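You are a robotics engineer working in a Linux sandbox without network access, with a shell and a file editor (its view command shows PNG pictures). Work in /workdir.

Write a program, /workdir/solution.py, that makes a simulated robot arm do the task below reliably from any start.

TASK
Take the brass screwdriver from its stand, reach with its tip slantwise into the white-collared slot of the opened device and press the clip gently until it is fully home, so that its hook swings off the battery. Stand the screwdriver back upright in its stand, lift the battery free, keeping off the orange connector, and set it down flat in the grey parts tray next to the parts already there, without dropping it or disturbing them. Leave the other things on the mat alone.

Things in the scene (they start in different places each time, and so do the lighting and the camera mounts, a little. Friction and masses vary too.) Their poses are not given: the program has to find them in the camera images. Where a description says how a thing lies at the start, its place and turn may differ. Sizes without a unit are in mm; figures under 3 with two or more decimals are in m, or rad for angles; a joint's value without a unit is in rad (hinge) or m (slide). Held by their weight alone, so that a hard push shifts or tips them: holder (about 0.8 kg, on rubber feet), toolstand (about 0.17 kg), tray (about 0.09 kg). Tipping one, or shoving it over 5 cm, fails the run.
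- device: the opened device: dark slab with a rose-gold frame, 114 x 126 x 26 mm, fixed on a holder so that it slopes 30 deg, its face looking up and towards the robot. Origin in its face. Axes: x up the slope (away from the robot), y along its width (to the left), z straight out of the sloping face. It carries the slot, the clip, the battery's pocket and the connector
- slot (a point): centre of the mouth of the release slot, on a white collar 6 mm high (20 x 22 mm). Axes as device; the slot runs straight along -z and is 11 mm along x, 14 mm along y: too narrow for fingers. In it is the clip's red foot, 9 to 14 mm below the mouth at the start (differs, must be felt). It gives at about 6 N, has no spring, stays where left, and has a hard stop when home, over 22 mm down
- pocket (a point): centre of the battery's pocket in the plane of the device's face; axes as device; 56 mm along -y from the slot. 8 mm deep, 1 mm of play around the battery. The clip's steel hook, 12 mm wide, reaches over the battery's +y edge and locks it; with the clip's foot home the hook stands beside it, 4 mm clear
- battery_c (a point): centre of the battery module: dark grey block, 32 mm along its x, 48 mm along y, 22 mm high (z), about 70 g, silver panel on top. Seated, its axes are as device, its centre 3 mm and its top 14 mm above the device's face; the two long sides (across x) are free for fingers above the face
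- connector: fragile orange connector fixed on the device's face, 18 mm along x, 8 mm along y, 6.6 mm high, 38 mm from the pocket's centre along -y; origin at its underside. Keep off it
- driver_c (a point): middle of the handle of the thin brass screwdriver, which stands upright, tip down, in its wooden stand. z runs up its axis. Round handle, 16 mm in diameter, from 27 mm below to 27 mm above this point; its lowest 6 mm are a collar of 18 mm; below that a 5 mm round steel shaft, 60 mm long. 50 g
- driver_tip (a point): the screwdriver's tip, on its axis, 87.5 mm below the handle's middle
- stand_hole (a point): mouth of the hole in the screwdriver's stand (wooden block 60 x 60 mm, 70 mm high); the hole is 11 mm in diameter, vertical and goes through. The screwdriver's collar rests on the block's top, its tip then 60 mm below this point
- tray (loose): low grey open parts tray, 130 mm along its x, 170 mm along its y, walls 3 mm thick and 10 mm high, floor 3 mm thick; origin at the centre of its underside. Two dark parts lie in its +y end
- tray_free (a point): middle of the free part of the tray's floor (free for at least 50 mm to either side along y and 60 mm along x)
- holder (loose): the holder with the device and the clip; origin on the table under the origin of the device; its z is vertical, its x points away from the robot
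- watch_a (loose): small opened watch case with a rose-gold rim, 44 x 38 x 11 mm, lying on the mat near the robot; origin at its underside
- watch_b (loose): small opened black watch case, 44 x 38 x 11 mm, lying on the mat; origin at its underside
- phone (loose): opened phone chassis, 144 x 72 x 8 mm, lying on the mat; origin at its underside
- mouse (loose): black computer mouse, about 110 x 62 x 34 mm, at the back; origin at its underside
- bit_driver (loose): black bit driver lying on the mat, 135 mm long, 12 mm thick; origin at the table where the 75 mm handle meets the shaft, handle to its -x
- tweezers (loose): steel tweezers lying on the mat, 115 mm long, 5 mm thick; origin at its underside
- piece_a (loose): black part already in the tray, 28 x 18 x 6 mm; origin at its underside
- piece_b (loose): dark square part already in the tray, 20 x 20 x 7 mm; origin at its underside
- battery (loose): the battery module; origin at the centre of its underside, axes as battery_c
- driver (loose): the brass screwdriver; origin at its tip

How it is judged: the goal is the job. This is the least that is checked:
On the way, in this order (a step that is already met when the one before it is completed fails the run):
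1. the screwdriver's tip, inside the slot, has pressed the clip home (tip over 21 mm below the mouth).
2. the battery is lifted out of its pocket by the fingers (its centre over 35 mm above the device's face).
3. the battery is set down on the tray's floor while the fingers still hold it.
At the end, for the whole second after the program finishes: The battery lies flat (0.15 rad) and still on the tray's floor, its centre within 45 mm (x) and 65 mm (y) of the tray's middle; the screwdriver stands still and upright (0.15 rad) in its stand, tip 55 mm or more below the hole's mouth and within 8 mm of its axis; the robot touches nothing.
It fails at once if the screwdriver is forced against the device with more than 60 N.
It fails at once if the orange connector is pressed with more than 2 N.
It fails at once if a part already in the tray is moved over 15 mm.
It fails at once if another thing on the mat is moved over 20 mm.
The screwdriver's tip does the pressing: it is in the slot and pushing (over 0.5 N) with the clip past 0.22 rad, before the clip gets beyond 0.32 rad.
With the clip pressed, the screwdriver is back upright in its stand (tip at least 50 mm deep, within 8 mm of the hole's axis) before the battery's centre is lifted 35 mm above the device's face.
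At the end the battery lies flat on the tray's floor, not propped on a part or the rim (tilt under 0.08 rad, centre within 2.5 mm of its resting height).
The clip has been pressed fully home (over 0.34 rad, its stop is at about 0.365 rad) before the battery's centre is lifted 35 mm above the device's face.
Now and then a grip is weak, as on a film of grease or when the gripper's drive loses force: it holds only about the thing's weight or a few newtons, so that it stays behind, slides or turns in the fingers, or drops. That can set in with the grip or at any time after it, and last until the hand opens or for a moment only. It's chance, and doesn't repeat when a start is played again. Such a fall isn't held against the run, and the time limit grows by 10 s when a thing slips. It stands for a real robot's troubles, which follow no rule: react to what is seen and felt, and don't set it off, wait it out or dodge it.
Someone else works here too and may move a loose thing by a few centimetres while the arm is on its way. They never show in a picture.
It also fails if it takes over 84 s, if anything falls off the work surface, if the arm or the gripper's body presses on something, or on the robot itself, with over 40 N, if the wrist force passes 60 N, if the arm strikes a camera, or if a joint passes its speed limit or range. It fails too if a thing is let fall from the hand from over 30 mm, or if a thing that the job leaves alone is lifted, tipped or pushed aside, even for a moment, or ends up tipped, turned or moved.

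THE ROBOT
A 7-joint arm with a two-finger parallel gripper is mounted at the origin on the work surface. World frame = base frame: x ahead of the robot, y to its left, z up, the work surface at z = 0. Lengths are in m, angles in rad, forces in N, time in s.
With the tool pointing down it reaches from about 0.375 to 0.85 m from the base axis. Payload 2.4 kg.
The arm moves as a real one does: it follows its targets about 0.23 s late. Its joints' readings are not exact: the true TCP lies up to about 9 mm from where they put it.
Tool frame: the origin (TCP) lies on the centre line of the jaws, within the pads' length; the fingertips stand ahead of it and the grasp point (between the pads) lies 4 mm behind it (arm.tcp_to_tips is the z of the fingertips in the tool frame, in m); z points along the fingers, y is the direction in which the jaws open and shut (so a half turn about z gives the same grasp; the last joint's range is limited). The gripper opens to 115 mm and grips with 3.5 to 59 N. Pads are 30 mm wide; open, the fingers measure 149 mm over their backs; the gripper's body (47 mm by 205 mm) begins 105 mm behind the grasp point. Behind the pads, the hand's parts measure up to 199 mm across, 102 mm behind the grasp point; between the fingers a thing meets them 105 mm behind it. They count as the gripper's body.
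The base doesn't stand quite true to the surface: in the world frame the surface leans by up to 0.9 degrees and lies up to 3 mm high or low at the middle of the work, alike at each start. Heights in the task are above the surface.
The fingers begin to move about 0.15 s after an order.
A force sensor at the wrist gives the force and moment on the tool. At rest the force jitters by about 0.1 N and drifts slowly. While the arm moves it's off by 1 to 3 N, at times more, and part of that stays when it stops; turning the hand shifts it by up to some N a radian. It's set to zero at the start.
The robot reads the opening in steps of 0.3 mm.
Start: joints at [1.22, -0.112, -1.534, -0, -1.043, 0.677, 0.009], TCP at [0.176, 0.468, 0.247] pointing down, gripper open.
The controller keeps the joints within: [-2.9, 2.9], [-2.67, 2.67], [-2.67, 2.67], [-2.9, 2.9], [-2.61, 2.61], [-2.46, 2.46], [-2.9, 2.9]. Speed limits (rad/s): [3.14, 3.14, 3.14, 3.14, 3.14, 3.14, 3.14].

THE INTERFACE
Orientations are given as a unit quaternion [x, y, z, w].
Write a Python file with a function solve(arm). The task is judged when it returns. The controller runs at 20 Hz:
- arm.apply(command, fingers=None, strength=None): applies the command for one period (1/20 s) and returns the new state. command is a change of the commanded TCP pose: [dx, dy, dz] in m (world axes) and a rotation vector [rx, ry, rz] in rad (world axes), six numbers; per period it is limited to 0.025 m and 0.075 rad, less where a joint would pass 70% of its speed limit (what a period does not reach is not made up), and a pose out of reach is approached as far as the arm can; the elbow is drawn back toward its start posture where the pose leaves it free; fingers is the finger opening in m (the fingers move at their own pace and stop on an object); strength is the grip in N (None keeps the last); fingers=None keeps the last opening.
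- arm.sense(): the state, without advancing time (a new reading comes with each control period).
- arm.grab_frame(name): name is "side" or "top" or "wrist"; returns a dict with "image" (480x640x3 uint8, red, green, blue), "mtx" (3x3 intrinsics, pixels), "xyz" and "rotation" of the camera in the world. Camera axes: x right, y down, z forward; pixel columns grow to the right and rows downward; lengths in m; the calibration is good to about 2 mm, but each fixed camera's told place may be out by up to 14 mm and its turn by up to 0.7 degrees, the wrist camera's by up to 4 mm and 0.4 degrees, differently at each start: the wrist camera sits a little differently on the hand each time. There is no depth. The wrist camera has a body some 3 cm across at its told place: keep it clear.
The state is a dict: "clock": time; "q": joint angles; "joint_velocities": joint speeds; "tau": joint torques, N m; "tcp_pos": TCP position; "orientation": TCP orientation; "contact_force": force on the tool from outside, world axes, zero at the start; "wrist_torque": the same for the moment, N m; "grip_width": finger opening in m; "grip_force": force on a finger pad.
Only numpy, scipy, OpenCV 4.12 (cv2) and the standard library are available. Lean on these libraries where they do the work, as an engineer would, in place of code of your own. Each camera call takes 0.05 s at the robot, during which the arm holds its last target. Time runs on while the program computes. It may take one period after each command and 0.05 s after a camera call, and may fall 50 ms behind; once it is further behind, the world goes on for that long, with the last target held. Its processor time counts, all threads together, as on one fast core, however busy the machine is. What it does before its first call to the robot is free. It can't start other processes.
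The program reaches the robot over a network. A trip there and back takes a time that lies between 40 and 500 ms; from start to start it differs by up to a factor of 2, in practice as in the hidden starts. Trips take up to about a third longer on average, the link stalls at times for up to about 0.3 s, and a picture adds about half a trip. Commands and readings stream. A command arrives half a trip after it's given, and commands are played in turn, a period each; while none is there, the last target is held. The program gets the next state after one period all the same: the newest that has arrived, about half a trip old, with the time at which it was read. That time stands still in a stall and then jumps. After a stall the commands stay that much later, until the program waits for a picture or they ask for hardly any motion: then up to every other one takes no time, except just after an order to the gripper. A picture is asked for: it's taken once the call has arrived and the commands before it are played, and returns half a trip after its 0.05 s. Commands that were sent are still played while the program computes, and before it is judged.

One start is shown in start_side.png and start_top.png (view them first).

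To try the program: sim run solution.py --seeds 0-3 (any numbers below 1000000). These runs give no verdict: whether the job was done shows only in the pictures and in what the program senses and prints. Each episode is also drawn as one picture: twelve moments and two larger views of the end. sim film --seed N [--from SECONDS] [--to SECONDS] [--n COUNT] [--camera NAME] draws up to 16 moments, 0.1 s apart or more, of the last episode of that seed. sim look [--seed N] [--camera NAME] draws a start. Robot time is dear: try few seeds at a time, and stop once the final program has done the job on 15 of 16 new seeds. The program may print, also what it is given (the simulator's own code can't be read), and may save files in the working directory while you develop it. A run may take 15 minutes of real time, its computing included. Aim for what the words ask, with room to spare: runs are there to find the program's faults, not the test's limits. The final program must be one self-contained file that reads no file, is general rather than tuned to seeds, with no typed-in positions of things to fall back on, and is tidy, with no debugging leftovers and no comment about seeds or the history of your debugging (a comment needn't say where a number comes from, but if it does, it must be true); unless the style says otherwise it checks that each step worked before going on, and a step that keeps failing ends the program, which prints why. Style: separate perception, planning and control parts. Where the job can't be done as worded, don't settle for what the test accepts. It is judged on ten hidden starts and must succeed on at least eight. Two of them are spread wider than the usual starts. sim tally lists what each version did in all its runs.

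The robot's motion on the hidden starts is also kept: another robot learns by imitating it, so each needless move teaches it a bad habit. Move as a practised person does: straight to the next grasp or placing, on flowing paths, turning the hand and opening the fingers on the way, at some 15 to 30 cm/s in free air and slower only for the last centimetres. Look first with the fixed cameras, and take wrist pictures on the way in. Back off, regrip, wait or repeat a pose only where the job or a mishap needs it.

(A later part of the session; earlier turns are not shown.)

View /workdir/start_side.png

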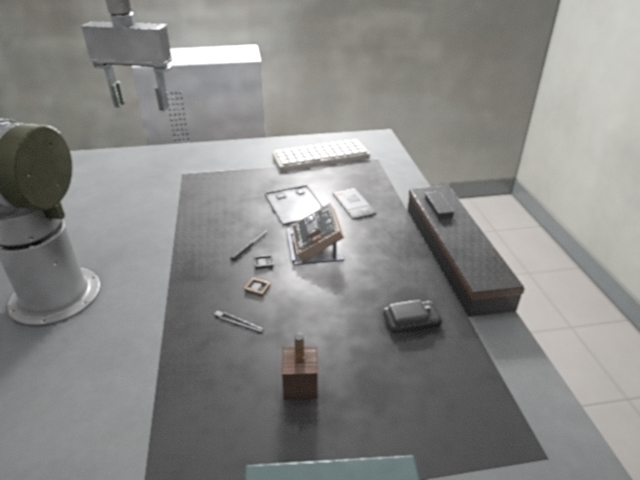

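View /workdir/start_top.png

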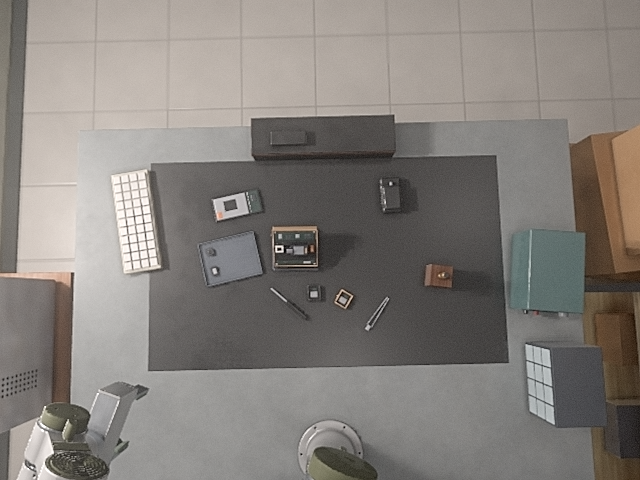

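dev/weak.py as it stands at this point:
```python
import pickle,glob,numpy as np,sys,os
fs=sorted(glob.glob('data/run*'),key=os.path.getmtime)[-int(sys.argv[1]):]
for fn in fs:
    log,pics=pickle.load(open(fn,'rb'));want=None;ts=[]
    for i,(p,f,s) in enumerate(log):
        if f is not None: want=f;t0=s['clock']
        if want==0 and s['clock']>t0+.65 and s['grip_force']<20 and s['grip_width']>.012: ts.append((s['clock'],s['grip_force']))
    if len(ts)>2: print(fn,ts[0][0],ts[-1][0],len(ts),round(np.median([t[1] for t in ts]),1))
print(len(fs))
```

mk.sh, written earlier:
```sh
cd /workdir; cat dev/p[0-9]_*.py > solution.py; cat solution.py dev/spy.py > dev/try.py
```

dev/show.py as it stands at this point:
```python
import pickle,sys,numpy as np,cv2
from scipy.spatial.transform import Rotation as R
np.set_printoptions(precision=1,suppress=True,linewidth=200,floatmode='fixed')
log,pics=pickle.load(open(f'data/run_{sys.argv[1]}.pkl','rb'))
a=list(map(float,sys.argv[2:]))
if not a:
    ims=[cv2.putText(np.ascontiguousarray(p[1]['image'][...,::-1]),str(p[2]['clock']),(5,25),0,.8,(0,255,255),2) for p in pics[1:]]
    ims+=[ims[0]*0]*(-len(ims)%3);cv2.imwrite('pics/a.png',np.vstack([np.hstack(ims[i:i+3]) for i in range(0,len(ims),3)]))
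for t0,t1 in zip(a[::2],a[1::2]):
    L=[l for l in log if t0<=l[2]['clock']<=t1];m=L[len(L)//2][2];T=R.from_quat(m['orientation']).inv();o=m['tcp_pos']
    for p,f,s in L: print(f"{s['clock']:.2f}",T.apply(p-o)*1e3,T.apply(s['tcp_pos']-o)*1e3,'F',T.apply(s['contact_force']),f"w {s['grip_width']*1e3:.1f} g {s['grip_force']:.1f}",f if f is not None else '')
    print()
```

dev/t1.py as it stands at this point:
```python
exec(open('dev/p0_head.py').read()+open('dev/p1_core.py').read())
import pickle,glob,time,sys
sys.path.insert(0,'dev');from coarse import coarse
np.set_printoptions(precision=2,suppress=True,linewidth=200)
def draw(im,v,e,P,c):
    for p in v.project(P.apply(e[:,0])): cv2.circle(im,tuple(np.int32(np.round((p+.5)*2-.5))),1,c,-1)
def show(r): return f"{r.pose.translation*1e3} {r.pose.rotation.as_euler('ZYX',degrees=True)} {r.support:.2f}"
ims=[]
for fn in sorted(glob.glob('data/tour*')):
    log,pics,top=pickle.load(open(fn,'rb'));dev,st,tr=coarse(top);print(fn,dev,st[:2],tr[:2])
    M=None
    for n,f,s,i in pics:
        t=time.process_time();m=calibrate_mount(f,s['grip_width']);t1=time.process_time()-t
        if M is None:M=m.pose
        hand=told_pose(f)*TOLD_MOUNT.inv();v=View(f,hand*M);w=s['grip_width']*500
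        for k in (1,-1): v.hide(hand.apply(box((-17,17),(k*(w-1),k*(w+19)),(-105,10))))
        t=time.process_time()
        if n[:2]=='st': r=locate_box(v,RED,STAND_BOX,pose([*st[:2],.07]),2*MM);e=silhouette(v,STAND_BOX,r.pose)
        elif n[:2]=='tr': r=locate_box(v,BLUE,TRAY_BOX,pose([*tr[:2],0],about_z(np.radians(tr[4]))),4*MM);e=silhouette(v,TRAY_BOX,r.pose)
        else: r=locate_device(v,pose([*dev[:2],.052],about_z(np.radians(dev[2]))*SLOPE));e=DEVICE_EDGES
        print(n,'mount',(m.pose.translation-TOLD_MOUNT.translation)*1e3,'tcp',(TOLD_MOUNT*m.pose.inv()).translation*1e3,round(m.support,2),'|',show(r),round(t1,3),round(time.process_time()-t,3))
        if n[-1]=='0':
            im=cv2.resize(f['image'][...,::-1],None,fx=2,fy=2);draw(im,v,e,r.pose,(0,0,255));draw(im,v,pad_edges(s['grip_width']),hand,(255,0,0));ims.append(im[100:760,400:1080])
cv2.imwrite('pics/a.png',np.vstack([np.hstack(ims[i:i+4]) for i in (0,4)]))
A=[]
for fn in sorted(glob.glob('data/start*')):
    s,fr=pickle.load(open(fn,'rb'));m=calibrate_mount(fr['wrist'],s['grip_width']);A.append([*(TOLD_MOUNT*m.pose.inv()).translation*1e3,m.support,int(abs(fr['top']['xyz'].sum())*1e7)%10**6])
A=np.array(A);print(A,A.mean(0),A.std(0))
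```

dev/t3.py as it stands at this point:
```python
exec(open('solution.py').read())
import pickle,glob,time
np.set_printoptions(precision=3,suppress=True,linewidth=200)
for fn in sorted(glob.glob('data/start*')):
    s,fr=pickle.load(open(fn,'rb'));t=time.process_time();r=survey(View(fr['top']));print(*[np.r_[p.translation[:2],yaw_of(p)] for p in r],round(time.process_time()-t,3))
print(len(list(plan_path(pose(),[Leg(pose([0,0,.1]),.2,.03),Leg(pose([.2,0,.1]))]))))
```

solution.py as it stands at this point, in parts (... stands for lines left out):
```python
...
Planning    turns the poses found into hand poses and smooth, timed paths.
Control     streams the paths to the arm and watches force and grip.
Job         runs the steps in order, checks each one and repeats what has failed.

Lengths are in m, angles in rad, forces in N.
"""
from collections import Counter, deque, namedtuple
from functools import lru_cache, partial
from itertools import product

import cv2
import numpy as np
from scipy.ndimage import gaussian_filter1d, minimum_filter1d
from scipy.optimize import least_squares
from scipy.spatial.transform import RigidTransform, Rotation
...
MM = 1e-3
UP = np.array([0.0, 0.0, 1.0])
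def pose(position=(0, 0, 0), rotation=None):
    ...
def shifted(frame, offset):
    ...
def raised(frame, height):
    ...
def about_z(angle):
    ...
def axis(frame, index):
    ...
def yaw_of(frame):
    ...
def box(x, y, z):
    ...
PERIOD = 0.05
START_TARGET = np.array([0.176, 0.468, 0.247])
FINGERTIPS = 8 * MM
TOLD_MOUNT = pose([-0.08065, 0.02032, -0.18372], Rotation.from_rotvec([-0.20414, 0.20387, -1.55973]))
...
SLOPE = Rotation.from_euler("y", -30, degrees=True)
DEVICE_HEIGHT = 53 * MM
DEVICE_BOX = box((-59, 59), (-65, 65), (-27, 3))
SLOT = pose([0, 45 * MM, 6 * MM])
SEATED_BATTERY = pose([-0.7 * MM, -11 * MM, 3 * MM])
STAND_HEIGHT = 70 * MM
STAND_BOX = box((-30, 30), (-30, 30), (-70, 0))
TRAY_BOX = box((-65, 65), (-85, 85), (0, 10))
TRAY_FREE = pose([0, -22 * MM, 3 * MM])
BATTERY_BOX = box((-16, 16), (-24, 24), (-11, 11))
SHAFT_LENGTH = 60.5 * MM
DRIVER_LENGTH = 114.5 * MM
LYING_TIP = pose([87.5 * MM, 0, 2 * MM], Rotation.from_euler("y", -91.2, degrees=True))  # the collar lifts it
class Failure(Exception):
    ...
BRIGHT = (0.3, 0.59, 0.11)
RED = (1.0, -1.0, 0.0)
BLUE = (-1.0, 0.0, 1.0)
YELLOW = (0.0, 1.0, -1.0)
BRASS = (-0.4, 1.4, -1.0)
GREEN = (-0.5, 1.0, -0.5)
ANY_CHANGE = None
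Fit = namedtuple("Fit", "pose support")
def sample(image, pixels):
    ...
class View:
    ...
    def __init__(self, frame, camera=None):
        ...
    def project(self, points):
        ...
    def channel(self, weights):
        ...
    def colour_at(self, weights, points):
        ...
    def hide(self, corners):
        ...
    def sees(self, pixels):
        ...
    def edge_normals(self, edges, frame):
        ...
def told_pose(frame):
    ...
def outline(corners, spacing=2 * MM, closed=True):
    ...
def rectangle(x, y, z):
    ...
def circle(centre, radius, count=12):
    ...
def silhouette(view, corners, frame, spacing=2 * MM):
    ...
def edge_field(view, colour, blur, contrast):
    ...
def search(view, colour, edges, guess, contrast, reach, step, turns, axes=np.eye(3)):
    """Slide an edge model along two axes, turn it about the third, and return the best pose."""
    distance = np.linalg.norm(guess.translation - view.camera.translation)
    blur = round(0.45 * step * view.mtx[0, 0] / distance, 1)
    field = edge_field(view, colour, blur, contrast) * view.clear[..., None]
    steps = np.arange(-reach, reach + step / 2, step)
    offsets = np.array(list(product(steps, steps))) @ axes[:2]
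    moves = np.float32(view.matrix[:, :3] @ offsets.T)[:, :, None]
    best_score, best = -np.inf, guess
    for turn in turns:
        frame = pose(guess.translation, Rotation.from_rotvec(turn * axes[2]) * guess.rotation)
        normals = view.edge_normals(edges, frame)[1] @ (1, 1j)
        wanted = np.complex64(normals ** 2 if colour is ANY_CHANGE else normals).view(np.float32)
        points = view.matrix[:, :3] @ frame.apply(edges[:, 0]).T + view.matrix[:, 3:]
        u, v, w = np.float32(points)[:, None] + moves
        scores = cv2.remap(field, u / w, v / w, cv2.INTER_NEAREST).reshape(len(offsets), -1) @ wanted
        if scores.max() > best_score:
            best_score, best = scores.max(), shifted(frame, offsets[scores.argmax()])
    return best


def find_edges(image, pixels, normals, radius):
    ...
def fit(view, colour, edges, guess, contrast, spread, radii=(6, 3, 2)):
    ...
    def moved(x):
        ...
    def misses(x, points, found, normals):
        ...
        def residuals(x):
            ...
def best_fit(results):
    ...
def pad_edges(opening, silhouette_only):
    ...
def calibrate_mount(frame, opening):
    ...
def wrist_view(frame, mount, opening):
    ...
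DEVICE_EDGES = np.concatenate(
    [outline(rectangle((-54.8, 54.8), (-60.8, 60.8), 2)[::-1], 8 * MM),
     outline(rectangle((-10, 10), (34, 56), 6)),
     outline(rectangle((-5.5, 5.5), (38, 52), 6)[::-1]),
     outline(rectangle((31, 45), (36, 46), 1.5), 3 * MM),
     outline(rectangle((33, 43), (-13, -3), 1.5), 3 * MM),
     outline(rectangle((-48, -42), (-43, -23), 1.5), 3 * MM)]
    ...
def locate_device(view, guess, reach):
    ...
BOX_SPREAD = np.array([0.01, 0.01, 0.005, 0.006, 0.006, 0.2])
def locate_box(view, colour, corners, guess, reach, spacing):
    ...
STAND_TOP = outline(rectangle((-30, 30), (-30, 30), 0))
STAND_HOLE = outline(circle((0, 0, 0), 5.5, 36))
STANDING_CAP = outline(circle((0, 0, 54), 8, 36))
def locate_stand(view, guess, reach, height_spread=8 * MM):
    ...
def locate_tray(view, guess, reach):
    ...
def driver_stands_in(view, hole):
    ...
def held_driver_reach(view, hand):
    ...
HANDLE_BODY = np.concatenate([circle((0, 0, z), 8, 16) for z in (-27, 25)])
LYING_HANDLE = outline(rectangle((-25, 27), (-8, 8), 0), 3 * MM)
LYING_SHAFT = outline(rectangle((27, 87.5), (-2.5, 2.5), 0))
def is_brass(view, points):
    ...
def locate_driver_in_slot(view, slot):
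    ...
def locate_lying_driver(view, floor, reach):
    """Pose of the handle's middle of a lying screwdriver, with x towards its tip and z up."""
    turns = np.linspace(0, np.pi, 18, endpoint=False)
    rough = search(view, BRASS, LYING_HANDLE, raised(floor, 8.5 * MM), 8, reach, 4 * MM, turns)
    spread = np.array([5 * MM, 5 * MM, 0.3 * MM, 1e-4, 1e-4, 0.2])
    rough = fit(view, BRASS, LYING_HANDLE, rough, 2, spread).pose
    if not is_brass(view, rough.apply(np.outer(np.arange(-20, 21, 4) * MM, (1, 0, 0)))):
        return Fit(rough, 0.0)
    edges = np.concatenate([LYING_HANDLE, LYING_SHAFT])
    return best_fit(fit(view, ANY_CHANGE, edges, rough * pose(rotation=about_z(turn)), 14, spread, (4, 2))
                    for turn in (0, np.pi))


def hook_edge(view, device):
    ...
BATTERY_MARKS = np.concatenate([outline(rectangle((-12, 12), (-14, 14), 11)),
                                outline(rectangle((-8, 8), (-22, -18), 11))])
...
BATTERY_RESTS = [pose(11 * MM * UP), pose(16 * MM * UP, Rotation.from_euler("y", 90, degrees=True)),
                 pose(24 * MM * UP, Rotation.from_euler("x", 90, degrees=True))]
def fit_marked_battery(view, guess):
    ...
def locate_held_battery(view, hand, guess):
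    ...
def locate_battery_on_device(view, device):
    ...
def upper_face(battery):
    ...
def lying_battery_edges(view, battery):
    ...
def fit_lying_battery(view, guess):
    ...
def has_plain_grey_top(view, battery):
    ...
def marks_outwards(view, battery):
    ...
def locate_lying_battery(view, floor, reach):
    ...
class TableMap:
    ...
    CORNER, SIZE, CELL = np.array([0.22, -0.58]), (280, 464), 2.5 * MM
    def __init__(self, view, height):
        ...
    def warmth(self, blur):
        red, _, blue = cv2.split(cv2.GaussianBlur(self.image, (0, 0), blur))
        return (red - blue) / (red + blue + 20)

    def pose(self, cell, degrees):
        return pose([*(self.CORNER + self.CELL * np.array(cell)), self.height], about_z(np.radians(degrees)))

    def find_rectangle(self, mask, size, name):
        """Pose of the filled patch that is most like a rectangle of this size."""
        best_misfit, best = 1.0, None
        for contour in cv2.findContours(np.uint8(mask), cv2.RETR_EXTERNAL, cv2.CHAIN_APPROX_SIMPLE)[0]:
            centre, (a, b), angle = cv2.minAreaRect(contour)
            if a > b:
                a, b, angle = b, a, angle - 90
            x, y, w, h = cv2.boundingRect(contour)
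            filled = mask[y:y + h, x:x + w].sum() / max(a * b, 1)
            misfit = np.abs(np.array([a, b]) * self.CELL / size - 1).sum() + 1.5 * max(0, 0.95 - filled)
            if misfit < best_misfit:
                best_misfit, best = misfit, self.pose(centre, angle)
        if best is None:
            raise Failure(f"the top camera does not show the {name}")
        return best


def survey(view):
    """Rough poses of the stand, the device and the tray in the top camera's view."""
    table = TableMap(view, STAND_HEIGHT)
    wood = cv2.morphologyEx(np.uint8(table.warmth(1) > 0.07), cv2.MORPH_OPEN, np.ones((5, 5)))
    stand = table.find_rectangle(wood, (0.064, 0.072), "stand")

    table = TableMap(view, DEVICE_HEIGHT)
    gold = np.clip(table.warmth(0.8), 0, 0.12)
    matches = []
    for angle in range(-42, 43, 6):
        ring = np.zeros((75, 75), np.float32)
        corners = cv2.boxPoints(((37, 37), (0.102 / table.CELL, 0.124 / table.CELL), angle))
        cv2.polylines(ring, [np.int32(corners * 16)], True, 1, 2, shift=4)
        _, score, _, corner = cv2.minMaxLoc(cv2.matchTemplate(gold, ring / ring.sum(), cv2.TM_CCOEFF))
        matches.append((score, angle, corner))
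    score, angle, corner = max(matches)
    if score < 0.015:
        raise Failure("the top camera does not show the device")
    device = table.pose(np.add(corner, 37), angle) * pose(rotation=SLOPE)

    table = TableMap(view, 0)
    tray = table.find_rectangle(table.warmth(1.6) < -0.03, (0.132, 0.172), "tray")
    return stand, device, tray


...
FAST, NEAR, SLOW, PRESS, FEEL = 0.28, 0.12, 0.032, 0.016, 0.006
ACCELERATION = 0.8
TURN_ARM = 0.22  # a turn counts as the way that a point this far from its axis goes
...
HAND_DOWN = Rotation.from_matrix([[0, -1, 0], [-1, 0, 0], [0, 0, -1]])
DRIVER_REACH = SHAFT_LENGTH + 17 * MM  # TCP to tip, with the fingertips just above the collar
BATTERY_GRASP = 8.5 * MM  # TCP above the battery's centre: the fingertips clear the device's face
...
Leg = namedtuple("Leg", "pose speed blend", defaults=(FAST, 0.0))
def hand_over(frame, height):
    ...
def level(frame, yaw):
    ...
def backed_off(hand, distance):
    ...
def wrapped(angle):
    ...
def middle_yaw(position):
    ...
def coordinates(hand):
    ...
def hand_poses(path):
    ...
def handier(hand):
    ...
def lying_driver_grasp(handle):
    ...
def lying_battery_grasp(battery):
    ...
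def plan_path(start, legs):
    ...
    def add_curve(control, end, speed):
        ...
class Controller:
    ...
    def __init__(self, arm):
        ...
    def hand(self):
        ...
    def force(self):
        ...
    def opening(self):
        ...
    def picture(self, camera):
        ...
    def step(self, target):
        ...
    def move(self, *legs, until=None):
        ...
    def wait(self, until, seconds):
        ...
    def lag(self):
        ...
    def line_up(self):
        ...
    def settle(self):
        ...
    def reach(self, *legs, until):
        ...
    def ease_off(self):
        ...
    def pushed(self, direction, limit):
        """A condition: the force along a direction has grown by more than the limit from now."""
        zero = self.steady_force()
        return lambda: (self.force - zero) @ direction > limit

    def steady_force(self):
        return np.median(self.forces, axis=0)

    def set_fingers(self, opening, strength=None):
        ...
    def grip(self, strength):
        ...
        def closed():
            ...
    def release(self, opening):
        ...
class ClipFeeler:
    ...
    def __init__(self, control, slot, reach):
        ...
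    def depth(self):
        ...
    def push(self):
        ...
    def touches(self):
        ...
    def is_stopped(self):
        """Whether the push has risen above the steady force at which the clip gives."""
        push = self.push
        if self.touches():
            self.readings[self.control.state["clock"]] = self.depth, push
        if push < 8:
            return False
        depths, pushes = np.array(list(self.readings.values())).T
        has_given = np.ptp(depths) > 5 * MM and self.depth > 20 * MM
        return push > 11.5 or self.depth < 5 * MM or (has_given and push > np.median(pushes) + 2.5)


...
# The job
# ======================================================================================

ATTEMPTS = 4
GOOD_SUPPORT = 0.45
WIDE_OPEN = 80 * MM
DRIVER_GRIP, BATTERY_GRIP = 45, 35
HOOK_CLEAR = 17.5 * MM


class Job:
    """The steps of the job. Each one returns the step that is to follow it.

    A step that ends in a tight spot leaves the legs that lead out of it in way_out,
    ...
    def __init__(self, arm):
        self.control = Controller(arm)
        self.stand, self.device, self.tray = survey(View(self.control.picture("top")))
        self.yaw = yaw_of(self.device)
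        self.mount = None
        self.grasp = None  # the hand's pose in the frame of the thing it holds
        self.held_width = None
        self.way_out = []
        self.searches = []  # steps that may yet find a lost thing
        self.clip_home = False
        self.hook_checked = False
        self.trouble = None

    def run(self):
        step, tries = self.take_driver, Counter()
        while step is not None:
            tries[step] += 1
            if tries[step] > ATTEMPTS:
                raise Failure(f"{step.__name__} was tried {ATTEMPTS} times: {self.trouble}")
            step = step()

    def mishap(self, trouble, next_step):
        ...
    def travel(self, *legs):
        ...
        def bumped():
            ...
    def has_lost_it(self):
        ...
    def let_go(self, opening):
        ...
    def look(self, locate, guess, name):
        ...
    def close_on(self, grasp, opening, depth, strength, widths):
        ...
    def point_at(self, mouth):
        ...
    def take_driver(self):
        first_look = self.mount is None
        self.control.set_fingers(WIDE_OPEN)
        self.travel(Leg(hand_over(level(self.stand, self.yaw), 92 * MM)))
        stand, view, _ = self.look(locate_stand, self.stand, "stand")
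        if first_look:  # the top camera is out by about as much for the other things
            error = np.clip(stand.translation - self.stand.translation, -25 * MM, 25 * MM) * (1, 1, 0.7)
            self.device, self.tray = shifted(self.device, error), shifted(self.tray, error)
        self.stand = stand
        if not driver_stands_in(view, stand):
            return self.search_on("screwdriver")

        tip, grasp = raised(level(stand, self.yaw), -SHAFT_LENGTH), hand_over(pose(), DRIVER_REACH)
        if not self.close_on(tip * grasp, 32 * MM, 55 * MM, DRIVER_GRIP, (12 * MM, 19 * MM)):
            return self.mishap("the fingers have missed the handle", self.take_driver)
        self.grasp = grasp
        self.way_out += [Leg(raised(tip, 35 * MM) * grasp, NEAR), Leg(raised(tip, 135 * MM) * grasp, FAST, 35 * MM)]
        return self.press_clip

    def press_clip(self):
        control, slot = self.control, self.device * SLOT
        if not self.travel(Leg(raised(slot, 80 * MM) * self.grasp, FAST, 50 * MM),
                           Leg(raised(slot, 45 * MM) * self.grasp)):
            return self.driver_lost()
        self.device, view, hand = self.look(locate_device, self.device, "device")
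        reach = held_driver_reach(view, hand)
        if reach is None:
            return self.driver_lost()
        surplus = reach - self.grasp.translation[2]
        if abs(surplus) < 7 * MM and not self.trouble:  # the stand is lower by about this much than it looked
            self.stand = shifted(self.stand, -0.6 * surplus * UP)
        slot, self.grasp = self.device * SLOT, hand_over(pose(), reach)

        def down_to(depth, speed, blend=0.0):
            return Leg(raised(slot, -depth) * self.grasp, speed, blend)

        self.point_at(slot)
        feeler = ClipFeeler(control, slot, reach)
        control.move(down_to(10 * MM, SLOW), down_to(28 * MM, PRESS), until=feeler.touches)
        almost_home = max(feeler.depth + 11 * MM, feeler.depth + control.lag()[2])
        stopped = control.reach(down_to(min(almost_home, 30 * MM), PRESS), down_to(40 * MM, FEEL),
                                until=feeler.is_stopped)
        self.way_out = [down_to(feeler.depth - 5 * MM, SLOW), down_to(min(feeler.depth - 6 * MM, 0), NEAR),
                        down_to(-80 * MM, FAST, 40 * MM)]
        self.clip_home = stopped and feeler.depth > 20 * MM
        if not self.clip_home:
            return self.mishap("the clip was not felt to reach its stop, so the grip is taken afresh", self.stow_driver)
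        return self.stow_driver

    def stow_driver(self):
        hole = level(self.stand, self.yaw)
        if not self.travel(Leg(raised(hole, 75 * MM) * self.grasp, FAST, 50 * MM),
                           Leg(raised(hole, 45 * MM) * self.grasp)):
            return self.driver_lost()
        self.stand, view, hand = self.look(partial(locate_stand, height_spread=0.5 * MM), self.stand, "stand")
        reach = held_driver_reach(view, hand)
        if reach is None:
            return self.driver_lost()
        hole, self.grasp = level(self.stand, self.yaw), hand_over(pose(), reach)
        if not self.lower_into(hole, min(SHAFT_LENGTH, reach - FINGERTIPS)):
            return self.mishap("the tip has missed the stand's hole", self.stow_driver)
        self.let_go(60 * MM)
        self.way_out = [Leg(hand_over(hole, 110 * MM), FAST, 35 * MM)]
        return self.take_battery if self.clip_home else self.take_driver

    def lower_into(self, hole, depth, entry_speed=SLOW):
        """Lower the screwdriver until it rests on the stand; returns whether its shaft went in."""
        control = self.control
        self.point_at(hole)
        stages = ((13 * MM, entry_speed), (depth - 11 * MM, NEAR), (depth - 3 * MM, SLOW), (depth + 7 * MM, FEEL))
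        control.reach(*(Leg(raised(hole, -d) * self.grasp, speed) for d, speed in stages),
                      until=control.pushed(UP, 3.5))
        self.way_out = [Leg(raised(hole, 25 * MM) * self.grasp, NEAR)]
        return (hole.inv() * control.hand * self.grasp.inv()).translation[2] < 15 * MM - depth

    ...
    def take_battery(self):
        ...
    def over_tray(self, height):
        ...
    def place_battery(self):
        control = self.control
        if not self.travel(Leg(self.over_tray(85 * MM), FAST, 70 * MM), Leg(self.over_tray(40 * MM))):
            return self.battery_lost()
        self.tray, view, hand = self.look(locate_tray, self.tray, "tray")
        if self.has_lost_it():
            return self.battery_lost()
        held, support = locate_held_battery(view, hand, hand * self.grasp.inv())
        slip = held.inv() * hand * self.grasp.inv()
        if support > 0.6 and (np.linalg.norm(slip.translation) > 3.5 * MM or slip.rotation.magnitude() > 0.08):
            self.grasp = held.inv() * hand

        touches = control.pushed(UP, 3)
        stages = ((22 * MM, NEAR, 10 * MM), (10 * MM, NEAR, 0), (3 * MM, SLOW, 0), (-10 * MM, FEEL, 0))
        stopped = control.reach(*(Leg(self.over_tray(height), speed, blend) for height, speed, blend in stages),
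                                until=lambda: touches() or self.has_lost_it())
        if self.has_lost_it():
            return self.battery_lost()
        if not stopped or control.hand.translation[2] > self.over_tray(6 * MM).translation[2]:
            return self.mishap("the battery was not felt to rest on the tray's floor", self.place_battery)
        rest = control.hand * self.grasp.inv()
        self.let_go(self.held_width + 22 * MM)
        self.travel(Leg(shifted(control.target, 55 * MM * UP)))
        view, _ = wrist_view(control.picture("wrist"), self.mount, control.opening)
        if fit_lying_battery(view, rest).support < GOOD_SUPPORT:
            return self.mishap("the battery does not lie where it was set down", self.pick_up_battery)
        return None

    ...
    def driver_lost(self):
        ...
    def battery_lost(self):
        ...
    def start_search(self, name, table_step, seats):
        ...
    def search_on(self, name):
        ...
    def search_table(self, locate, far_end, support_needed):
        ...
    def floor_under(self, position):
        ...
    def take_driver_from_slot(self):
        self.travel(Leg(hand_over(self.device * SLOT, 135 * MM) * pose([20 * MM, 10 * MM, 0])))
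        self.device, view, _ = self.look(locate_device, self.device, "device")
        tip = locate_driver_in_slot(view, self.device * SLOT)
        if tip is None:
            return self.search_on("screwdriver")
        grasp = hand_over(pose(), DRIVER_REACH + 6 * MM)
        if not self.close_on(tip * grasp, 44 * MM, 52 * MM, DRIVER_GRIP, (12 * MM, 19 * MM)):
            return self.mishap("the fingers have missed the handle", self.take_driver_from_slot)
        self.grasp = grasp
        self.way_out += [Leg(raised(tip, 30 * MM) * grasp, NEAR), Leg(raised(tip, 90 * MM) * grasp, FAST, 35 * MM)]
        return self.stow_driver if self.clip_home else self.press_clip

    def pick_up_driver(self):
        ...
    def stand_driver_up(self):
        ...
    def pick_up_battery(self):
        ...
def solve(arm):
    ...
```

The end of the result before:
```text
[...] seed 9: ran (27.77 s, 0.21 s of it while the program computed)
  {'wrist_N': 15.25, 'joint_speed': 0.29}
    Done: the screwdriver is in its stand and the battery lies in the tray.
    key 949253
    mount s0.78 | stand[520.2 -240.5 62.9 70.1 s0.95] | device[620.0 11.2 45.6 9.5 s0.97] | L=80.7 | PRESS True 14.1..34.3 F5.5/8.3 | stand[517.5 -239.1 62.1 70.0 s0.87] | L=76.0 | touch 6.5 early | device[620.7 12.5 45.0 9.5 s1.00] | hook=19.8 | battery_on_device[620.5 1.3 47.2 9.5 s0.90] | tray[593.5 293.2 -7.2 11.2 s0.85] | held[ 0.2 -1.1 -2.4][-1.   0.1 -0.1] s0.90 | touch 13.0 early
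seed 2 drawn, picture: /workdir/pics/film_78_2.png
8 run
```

```bash
cd /workdir; python3 dev/show.py f62986 28.3 29.6; python3 dev/weak.py 8; cat > dev/ends.py <<'E'
import sys,cv2,numpy as np
ims=[cv2.putText(cv2.resize(cv2.imread(f'pics/film_{sys.argv[1]}_{s}.png')[-450:],None,fx=.8,fy=.8),str(s),(5,50),0,1,(0,255,255),2) for s in range(int(sys.argv[2]),int(sys.argv[3])+1)]
ims+=[ims[0]*0]*(len(ims)%2);cv2.imwrite(sys.argv[4] if len(sys.argv)>4 else 'pics/a.png',np.vstack([np.hstack(ims[i:i+2]) for i in range(0,len(ims),2)]))
E
python3 dev/ends.py 78 2 9
```

View /workdir/pics/a.png

```text
28.32 [ 0.2  0.4 -0.7] [ 5.6  3.6 -5.5] F [0.2 0.4 2.4] w 31.7 g 35.0 
28.37 [ 0.2  0.4 -0.7] [ 4.2  2.6 -3.8] F [-0.0  0.5  1.2] w 31.7 g 35.0 
28.40 [ 0.2  0.4 -0.7] [ 3.4  1.9 -3.1] F [-0.1 -0.7  1.3] w 31.7 g 35.0 
28.46 [ 0.2  0.4 -0.7] [ 2.3  1.2 -2.4] F [-0.6 -0.1  1.8] w 31.7 g 35.0 
28.52 [ 0.2  0.4 -0.7] [ 1.7  0.9 -1.9] F [-0.5 -0.1  1.5] w 31.7 g 35.0 
28.86 [0.3 0.2 0.3] [ 0.4  0.4 -0.5] F [ 0.1 -0.0  1.5] w 31.7 g 35.0 
28.92 [ 0.5 -0.3  3.2] [ 0.3  0.4 -0.4] F [0.1 0.0 1.7] w 31.7 g 35.0 
28.95 [ 1.0 -1.2  8.0] [ 0.3  0.4 -0.4] F [ 0.2 -0.1  1.5] w 31.7 g 35.0 
29.02 [ 1.5 -2.2 13.8] [ 0.3  0.4 -0.3] F [ 0.1 -0.2  1.4] w 31.7 g 35.0 
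29.06 [ 1.8 -2.9 19.8] [ 0.2  0.3 -0.2] F [ 0.2 -0.1  1.4] w 31.7 g 35.0 
29.10 [ 1.9 -3.0 25.3] [0.0 0.0 0.0] F [ 0.2 -0.1  1.0] w 31.7 g 35.0 
29.14 [ 1.9 -3.0 29.1] [-0.4 -0.6  0.6] F [-0.2  0.3  1.0] w 31.7 g 35.0 
29.21 [ 1.9 -3.0 31.0] [-1.3 -2.0  2.9] F [0.6 0.7 1.1] w 31.7 g 35.0 
29.27 [ 1.9 -3.0 32.6] [-2.3 -3.5  6.2] F [ 0.3 -0.0 -0.4] w 31.7 g 35.0 
29.32 [ 1.9 -3.0 34.2] [-2.8 -4.3 10.3] F [-0.0 -0.4 -0.9] w 31.7 g 35.0 
29.37 [-0.4 -3.7 22.3] [-2.4 -3.7 15.6] F [ 0.2 -0.4 -0.1] w 31.7 g 35.0 
29.42 [-2.8 -4.3 10.3] [-1.1 -2.4 21.1] F [ 0.3 -0.6  0.5] w 31.7 g 35.0 
29.46 [-2.7 -4.3  9.4] [ 0.0 -1.5 24.9] F [0.1 0.5 1.5] w 31.7 g 35.0 
29.50 [-2.5 -4.3  6.7] [ 0.7 -1.4 27.7] F [0.2 0.7 2.4] w 31.7 g 35.0 
29.56 [-2.1 -4.1  2.3] [ 1.1 -1.4 29.8] F [ 0.1 -0.2  2.5] w 31.7 g 35.0 

data/run_f62986.pkl 21.125 21.5083 9 3.1
data/run_f949253.pkl 6.6667 22.15 214 3.5
data/run_f58852.pkl 33.6833 34.2833 13 4.2
8
```

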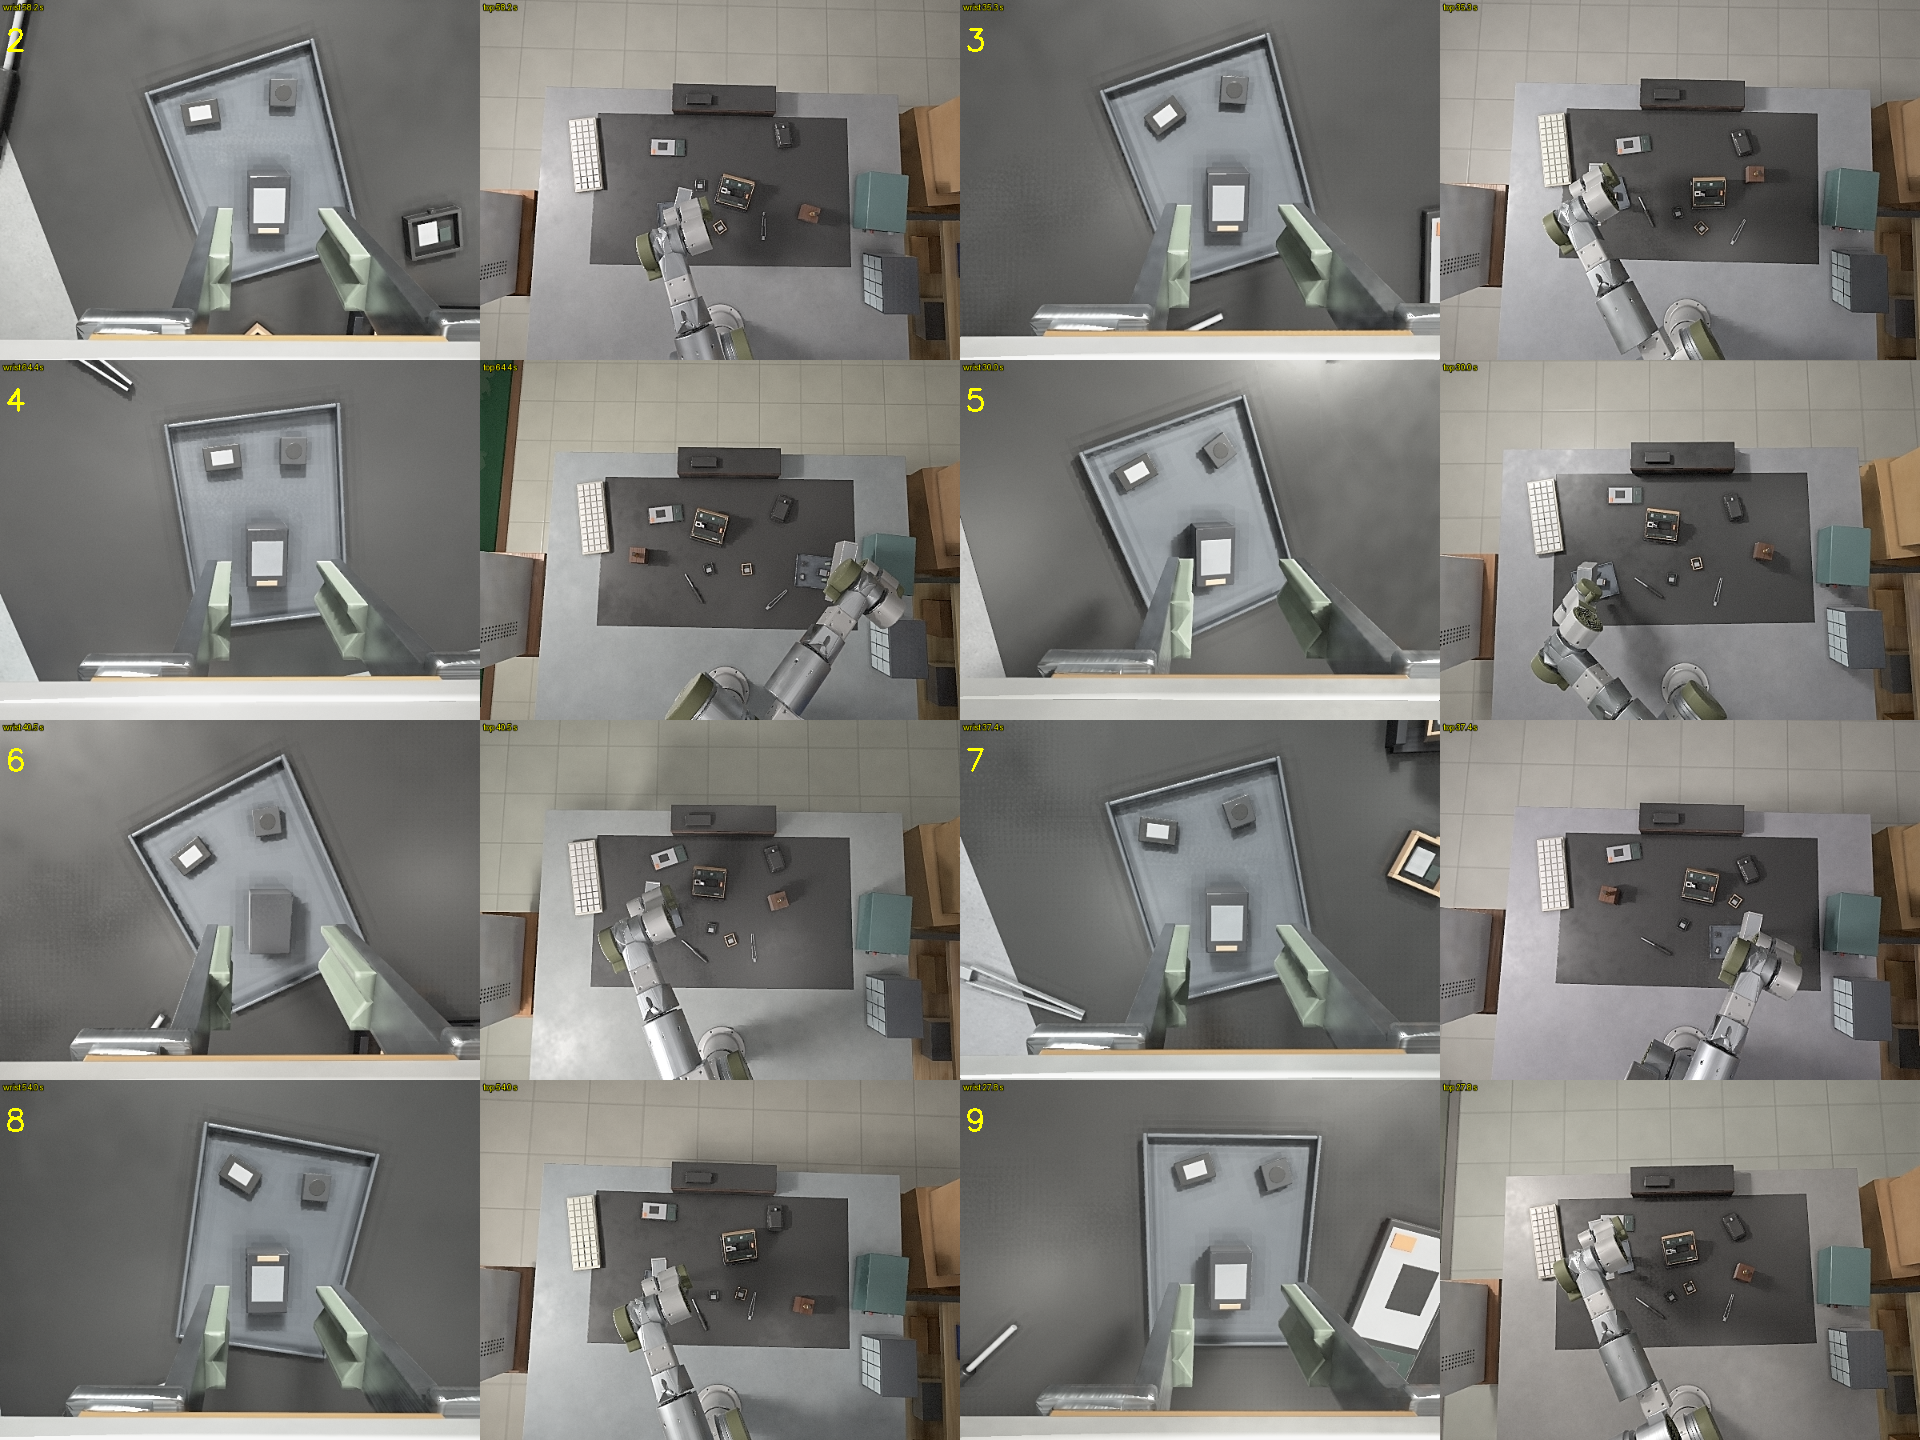

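```bash
cd /workdir; python3 - <<'E'
s=open('dev/p4_ctl.py').read()
s=s.replace('''        """A condition: the force along a direction has grown by more than the limit from now."""
        zero = self.steady_force()
        return lambda: (self.force - zero) @ direction > limit
''','''        """A condition: the force along a direction has grown by more than the limit from now.

        The limit is raised while the arm moves briskly, as the sensor is less exact then.
        """
        zero = self.steady_force()
        return lambda: (self.force - zero) @ direction > limit + min(2.0, 100 * np.linalg.norm(self.lag()))
''')
s=s.replace("""        if self.touches():
            self.readings[self.control.state["clock"]] = self.depth, push
""","""        if self.touches():
            self.readings[self.control.state["clock"]] = self.depth, push
        else:
            self.readings.clear()
""")
open('dev/p4_ctl.py','w').write(s)

s=open('dev/p5_job.py').read()
s=s.replace("HOOK_CLEAR = 17.5 * MM","HOOK_CLEAR = 18.6 * MM  # the hook's edge lies beyond this y of the device when the clip is home")
s=s.replace("control.pushed(UP, 3)","control.pushed(UP, 4)").replace("self.over_tray(6 * MM)","self.over_tray(10 * MM)")
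s=s.replace("""        control.reach(*(Leg(raised(hole, -d) * self.grasp, speed) for d, speed in stages),
                      until=control.pushed(UP, 3.5))
""","""        touches = control.pushed(UP, 3.5)
        control.reach(*(Leg(raised(hole, -d) * self.grasp, speed) for d, speed in stages),
                      until=lambda: touches() or self.has_lost_it())
""")
s=s.replace("""        if not self.lower_into(hole, min(SHAFT_LENGTH, reach - FINGERTIPS)):
""","""        if not self.lower_into(hole, min(SHAFT_LENGTH, reach - FINGERTIPS)):
            if self.has_lost_it():
                return self.driver_lost()
""")
s=s.replace("        if reach is None:","        if reach is None or self.has_lost_it():")
s=s.replace("until=feeler.touches)\n","until=lambda: feeler.touches() or self.has_lost_it())\n        if self.has_lost_it():\n            return self.driver_lost()\n")
s=s.replace("""            return self.search_on("screwdriver")

        tip, grasp""","""            return self.search_on("screwdriver")
        if self.clip_home:
            return self.take_battery

        tip, grasp""")
s=s.replace("""        self.stand, self.device, self.tray = survey(View(self.control.picture("top")))
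""","""        self.stand, self.device, self.tray = self.look_around()
""")
s=s.replace("""    def run(self):""","""    def look_around(self):
        for _ in range(ATTEMPTS - 1):
            with suppress(Failure):
                return survey(View(self.control.picture("top")))
        return survey(View(self.control.picture("top")))

    def run(self):""")
s=s.replace("        if not driver_stands_in(view, stand):","        if not first_look and not driver_stands_in(view, stand):")
open('dev/p5_job.py','w').write(s)
s=open('dev/p0_head.py').read()
s=s.replace("from functools","from contextlib import suppress\nfrom functools")
open('dev/p0_head.py','w').write(s)

s=open('dev/p2_things.py').read()
a=s.index("    def find_rectangle");b=s.index("        if best is None")
s=s[:a]+'''    def find_rectangle(self, masks, size, name):
        """Pose of the filled patch, in any of the masks, that is most like a rectangle of this size."""
        best_misfit, best = 0.8, None
        for mask in masks:
            mask = cv2.morphologyEx(np.uint8(mask), cv2.MORPH_OPEN, np.ones((5, 5)))
            for contour in cv2.findContours(mask, cv2.RETR_LIST, cv2.CHAIN_APPROX_SIMPLE)[0]:
                centre, (a, b), angle = cv2.minAreaRect(contour)
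                if a > b:
                    a, b, angle = b, a, angle - 90
                x, y, w, h = cv2.boundingRect(contour)
                filled = mask[y:y + h, x:x + w].sum() / max(a * b, 1)
                misfit = np.abs(np.array([a, b]) * self.CELL / size - 1).sum() + 1.5 * max(0, 0.95 - filled)
                if misfit < best_misfit:
                    best_misfit, best = misfit, self.pose(centre, angle)
'''+s[b:]
s=s.replace("""    wood = cv2.morphologyEx(np.uint8(table.warmth(1) > 0.07), cv2.MORPH_OPEN, np.ones((5, 5)))
    stand = table.find_rectangle(wood, (0.064, 0.072), "stand")""","""    warmth = table.warmth(1)
    stand = table.find_rectangle((warmth > 0.045, warmth > 0.08), (0.064, 0.072), "stand")""")
s=s.replace("""    tray = table.find_rectangle(table.warmth(1.6) < -0.03, (0.132, 0.172), "tray")""","""    warmth = table.warmth(1.6)
    tray = table.find_rectangle((warmth < -0.018, warmth < -0.03, warmth < -0.045), (0.132, 0.172), "tray")""")
open('dev/p2_things.py','w').write(s)
E
sh dev/mk.sh; mkdir -p data/tops; for s in $(seq 1000 1079); do p=$(sim look --seed $s --camera top | awk '{print $2}'); mv $p data/tops/$s.png; done
cat > dev/t8.py <<'E'
src=open('solution.py').read().replace("        return best\n\n\ndef survey","        LOG.append(best_misfit);return best\n\n\ndef survey").replace("    if score < 0.015","    LOG.append(score)\n    if score < 0.015");LOG=[];exec(src)
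import pickle,glob
np.set_printoptions(precision=3,suppress=True,linewidth=200)
F=[pickle.load(open(f,'rb'))[1]['top'] for f in glob.glob('data/start*')]
base=dict(mtx=F[0]['mtx'],xyz=np.mean([f['xyz'] for f in F],0),rotation=Rotation.from_quat([f['rotation'] for f in F]).mean().as_quat())
A=[];ims=[]
for fn in sorted(glob.glob('data/tops/*')):
    im=cv2.imread(fn);v=View(dict(base,image=im[...,::-1]));LOG.clear()
    try:r=survey(v)
    except Failure as e: print(fn,e);continue
    A.append([int(fn[10:14]),*LOG,*np.concatenate([np.r_[p.translation[:2],yaw_of(p)] for p in r])])
    for p,B in zip(r,(STAND_BOX,DEVICE_BOX,TRAY_BOX)): cv2.polylines(im,[cv2.convexHull(np.int32(v.project(p.apply(B))))],True,(0,255,0),1)
    ims.append(cv2.resize(im[140:380,120:540],None,fx=.6,fy=.6,interpolation=cv2.INTER_AREA))
A=np.array(A);print(len(A));print(A.min(0));print(A.max(0));print(A[A.argmin(0),0]);print(A[A.argmax(0),0])
cv2.imwrite('pics/a.png',np.vstack([np.hstack(ims[i:i+8]) for i in range(0,len(ims)-7,8)]))
E
python3 dev/t8.py
```

View /workdir/pics/a.png

```text
80
[1000.       0.023    0.045    0.002    0.394   -0.391   -1.429    0.51    -0.192   -0.314    0.392   -0.408   -0.353]
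[1079.       0.285    0.063    0.095    0.694    0.421    1.571    0.718    0.118    0.314    0.688    0.39     0.381]
[1000. 1010. 1051. 1045. 1021. 1028. 1063. 1027. 1038. 1026. 1020. 1073. 1006.]
[1079. 1028. 1043. 1046. 1022. 1025. 1002. 1051. 1025. 1008. 1024. 1008. 1047.]
```

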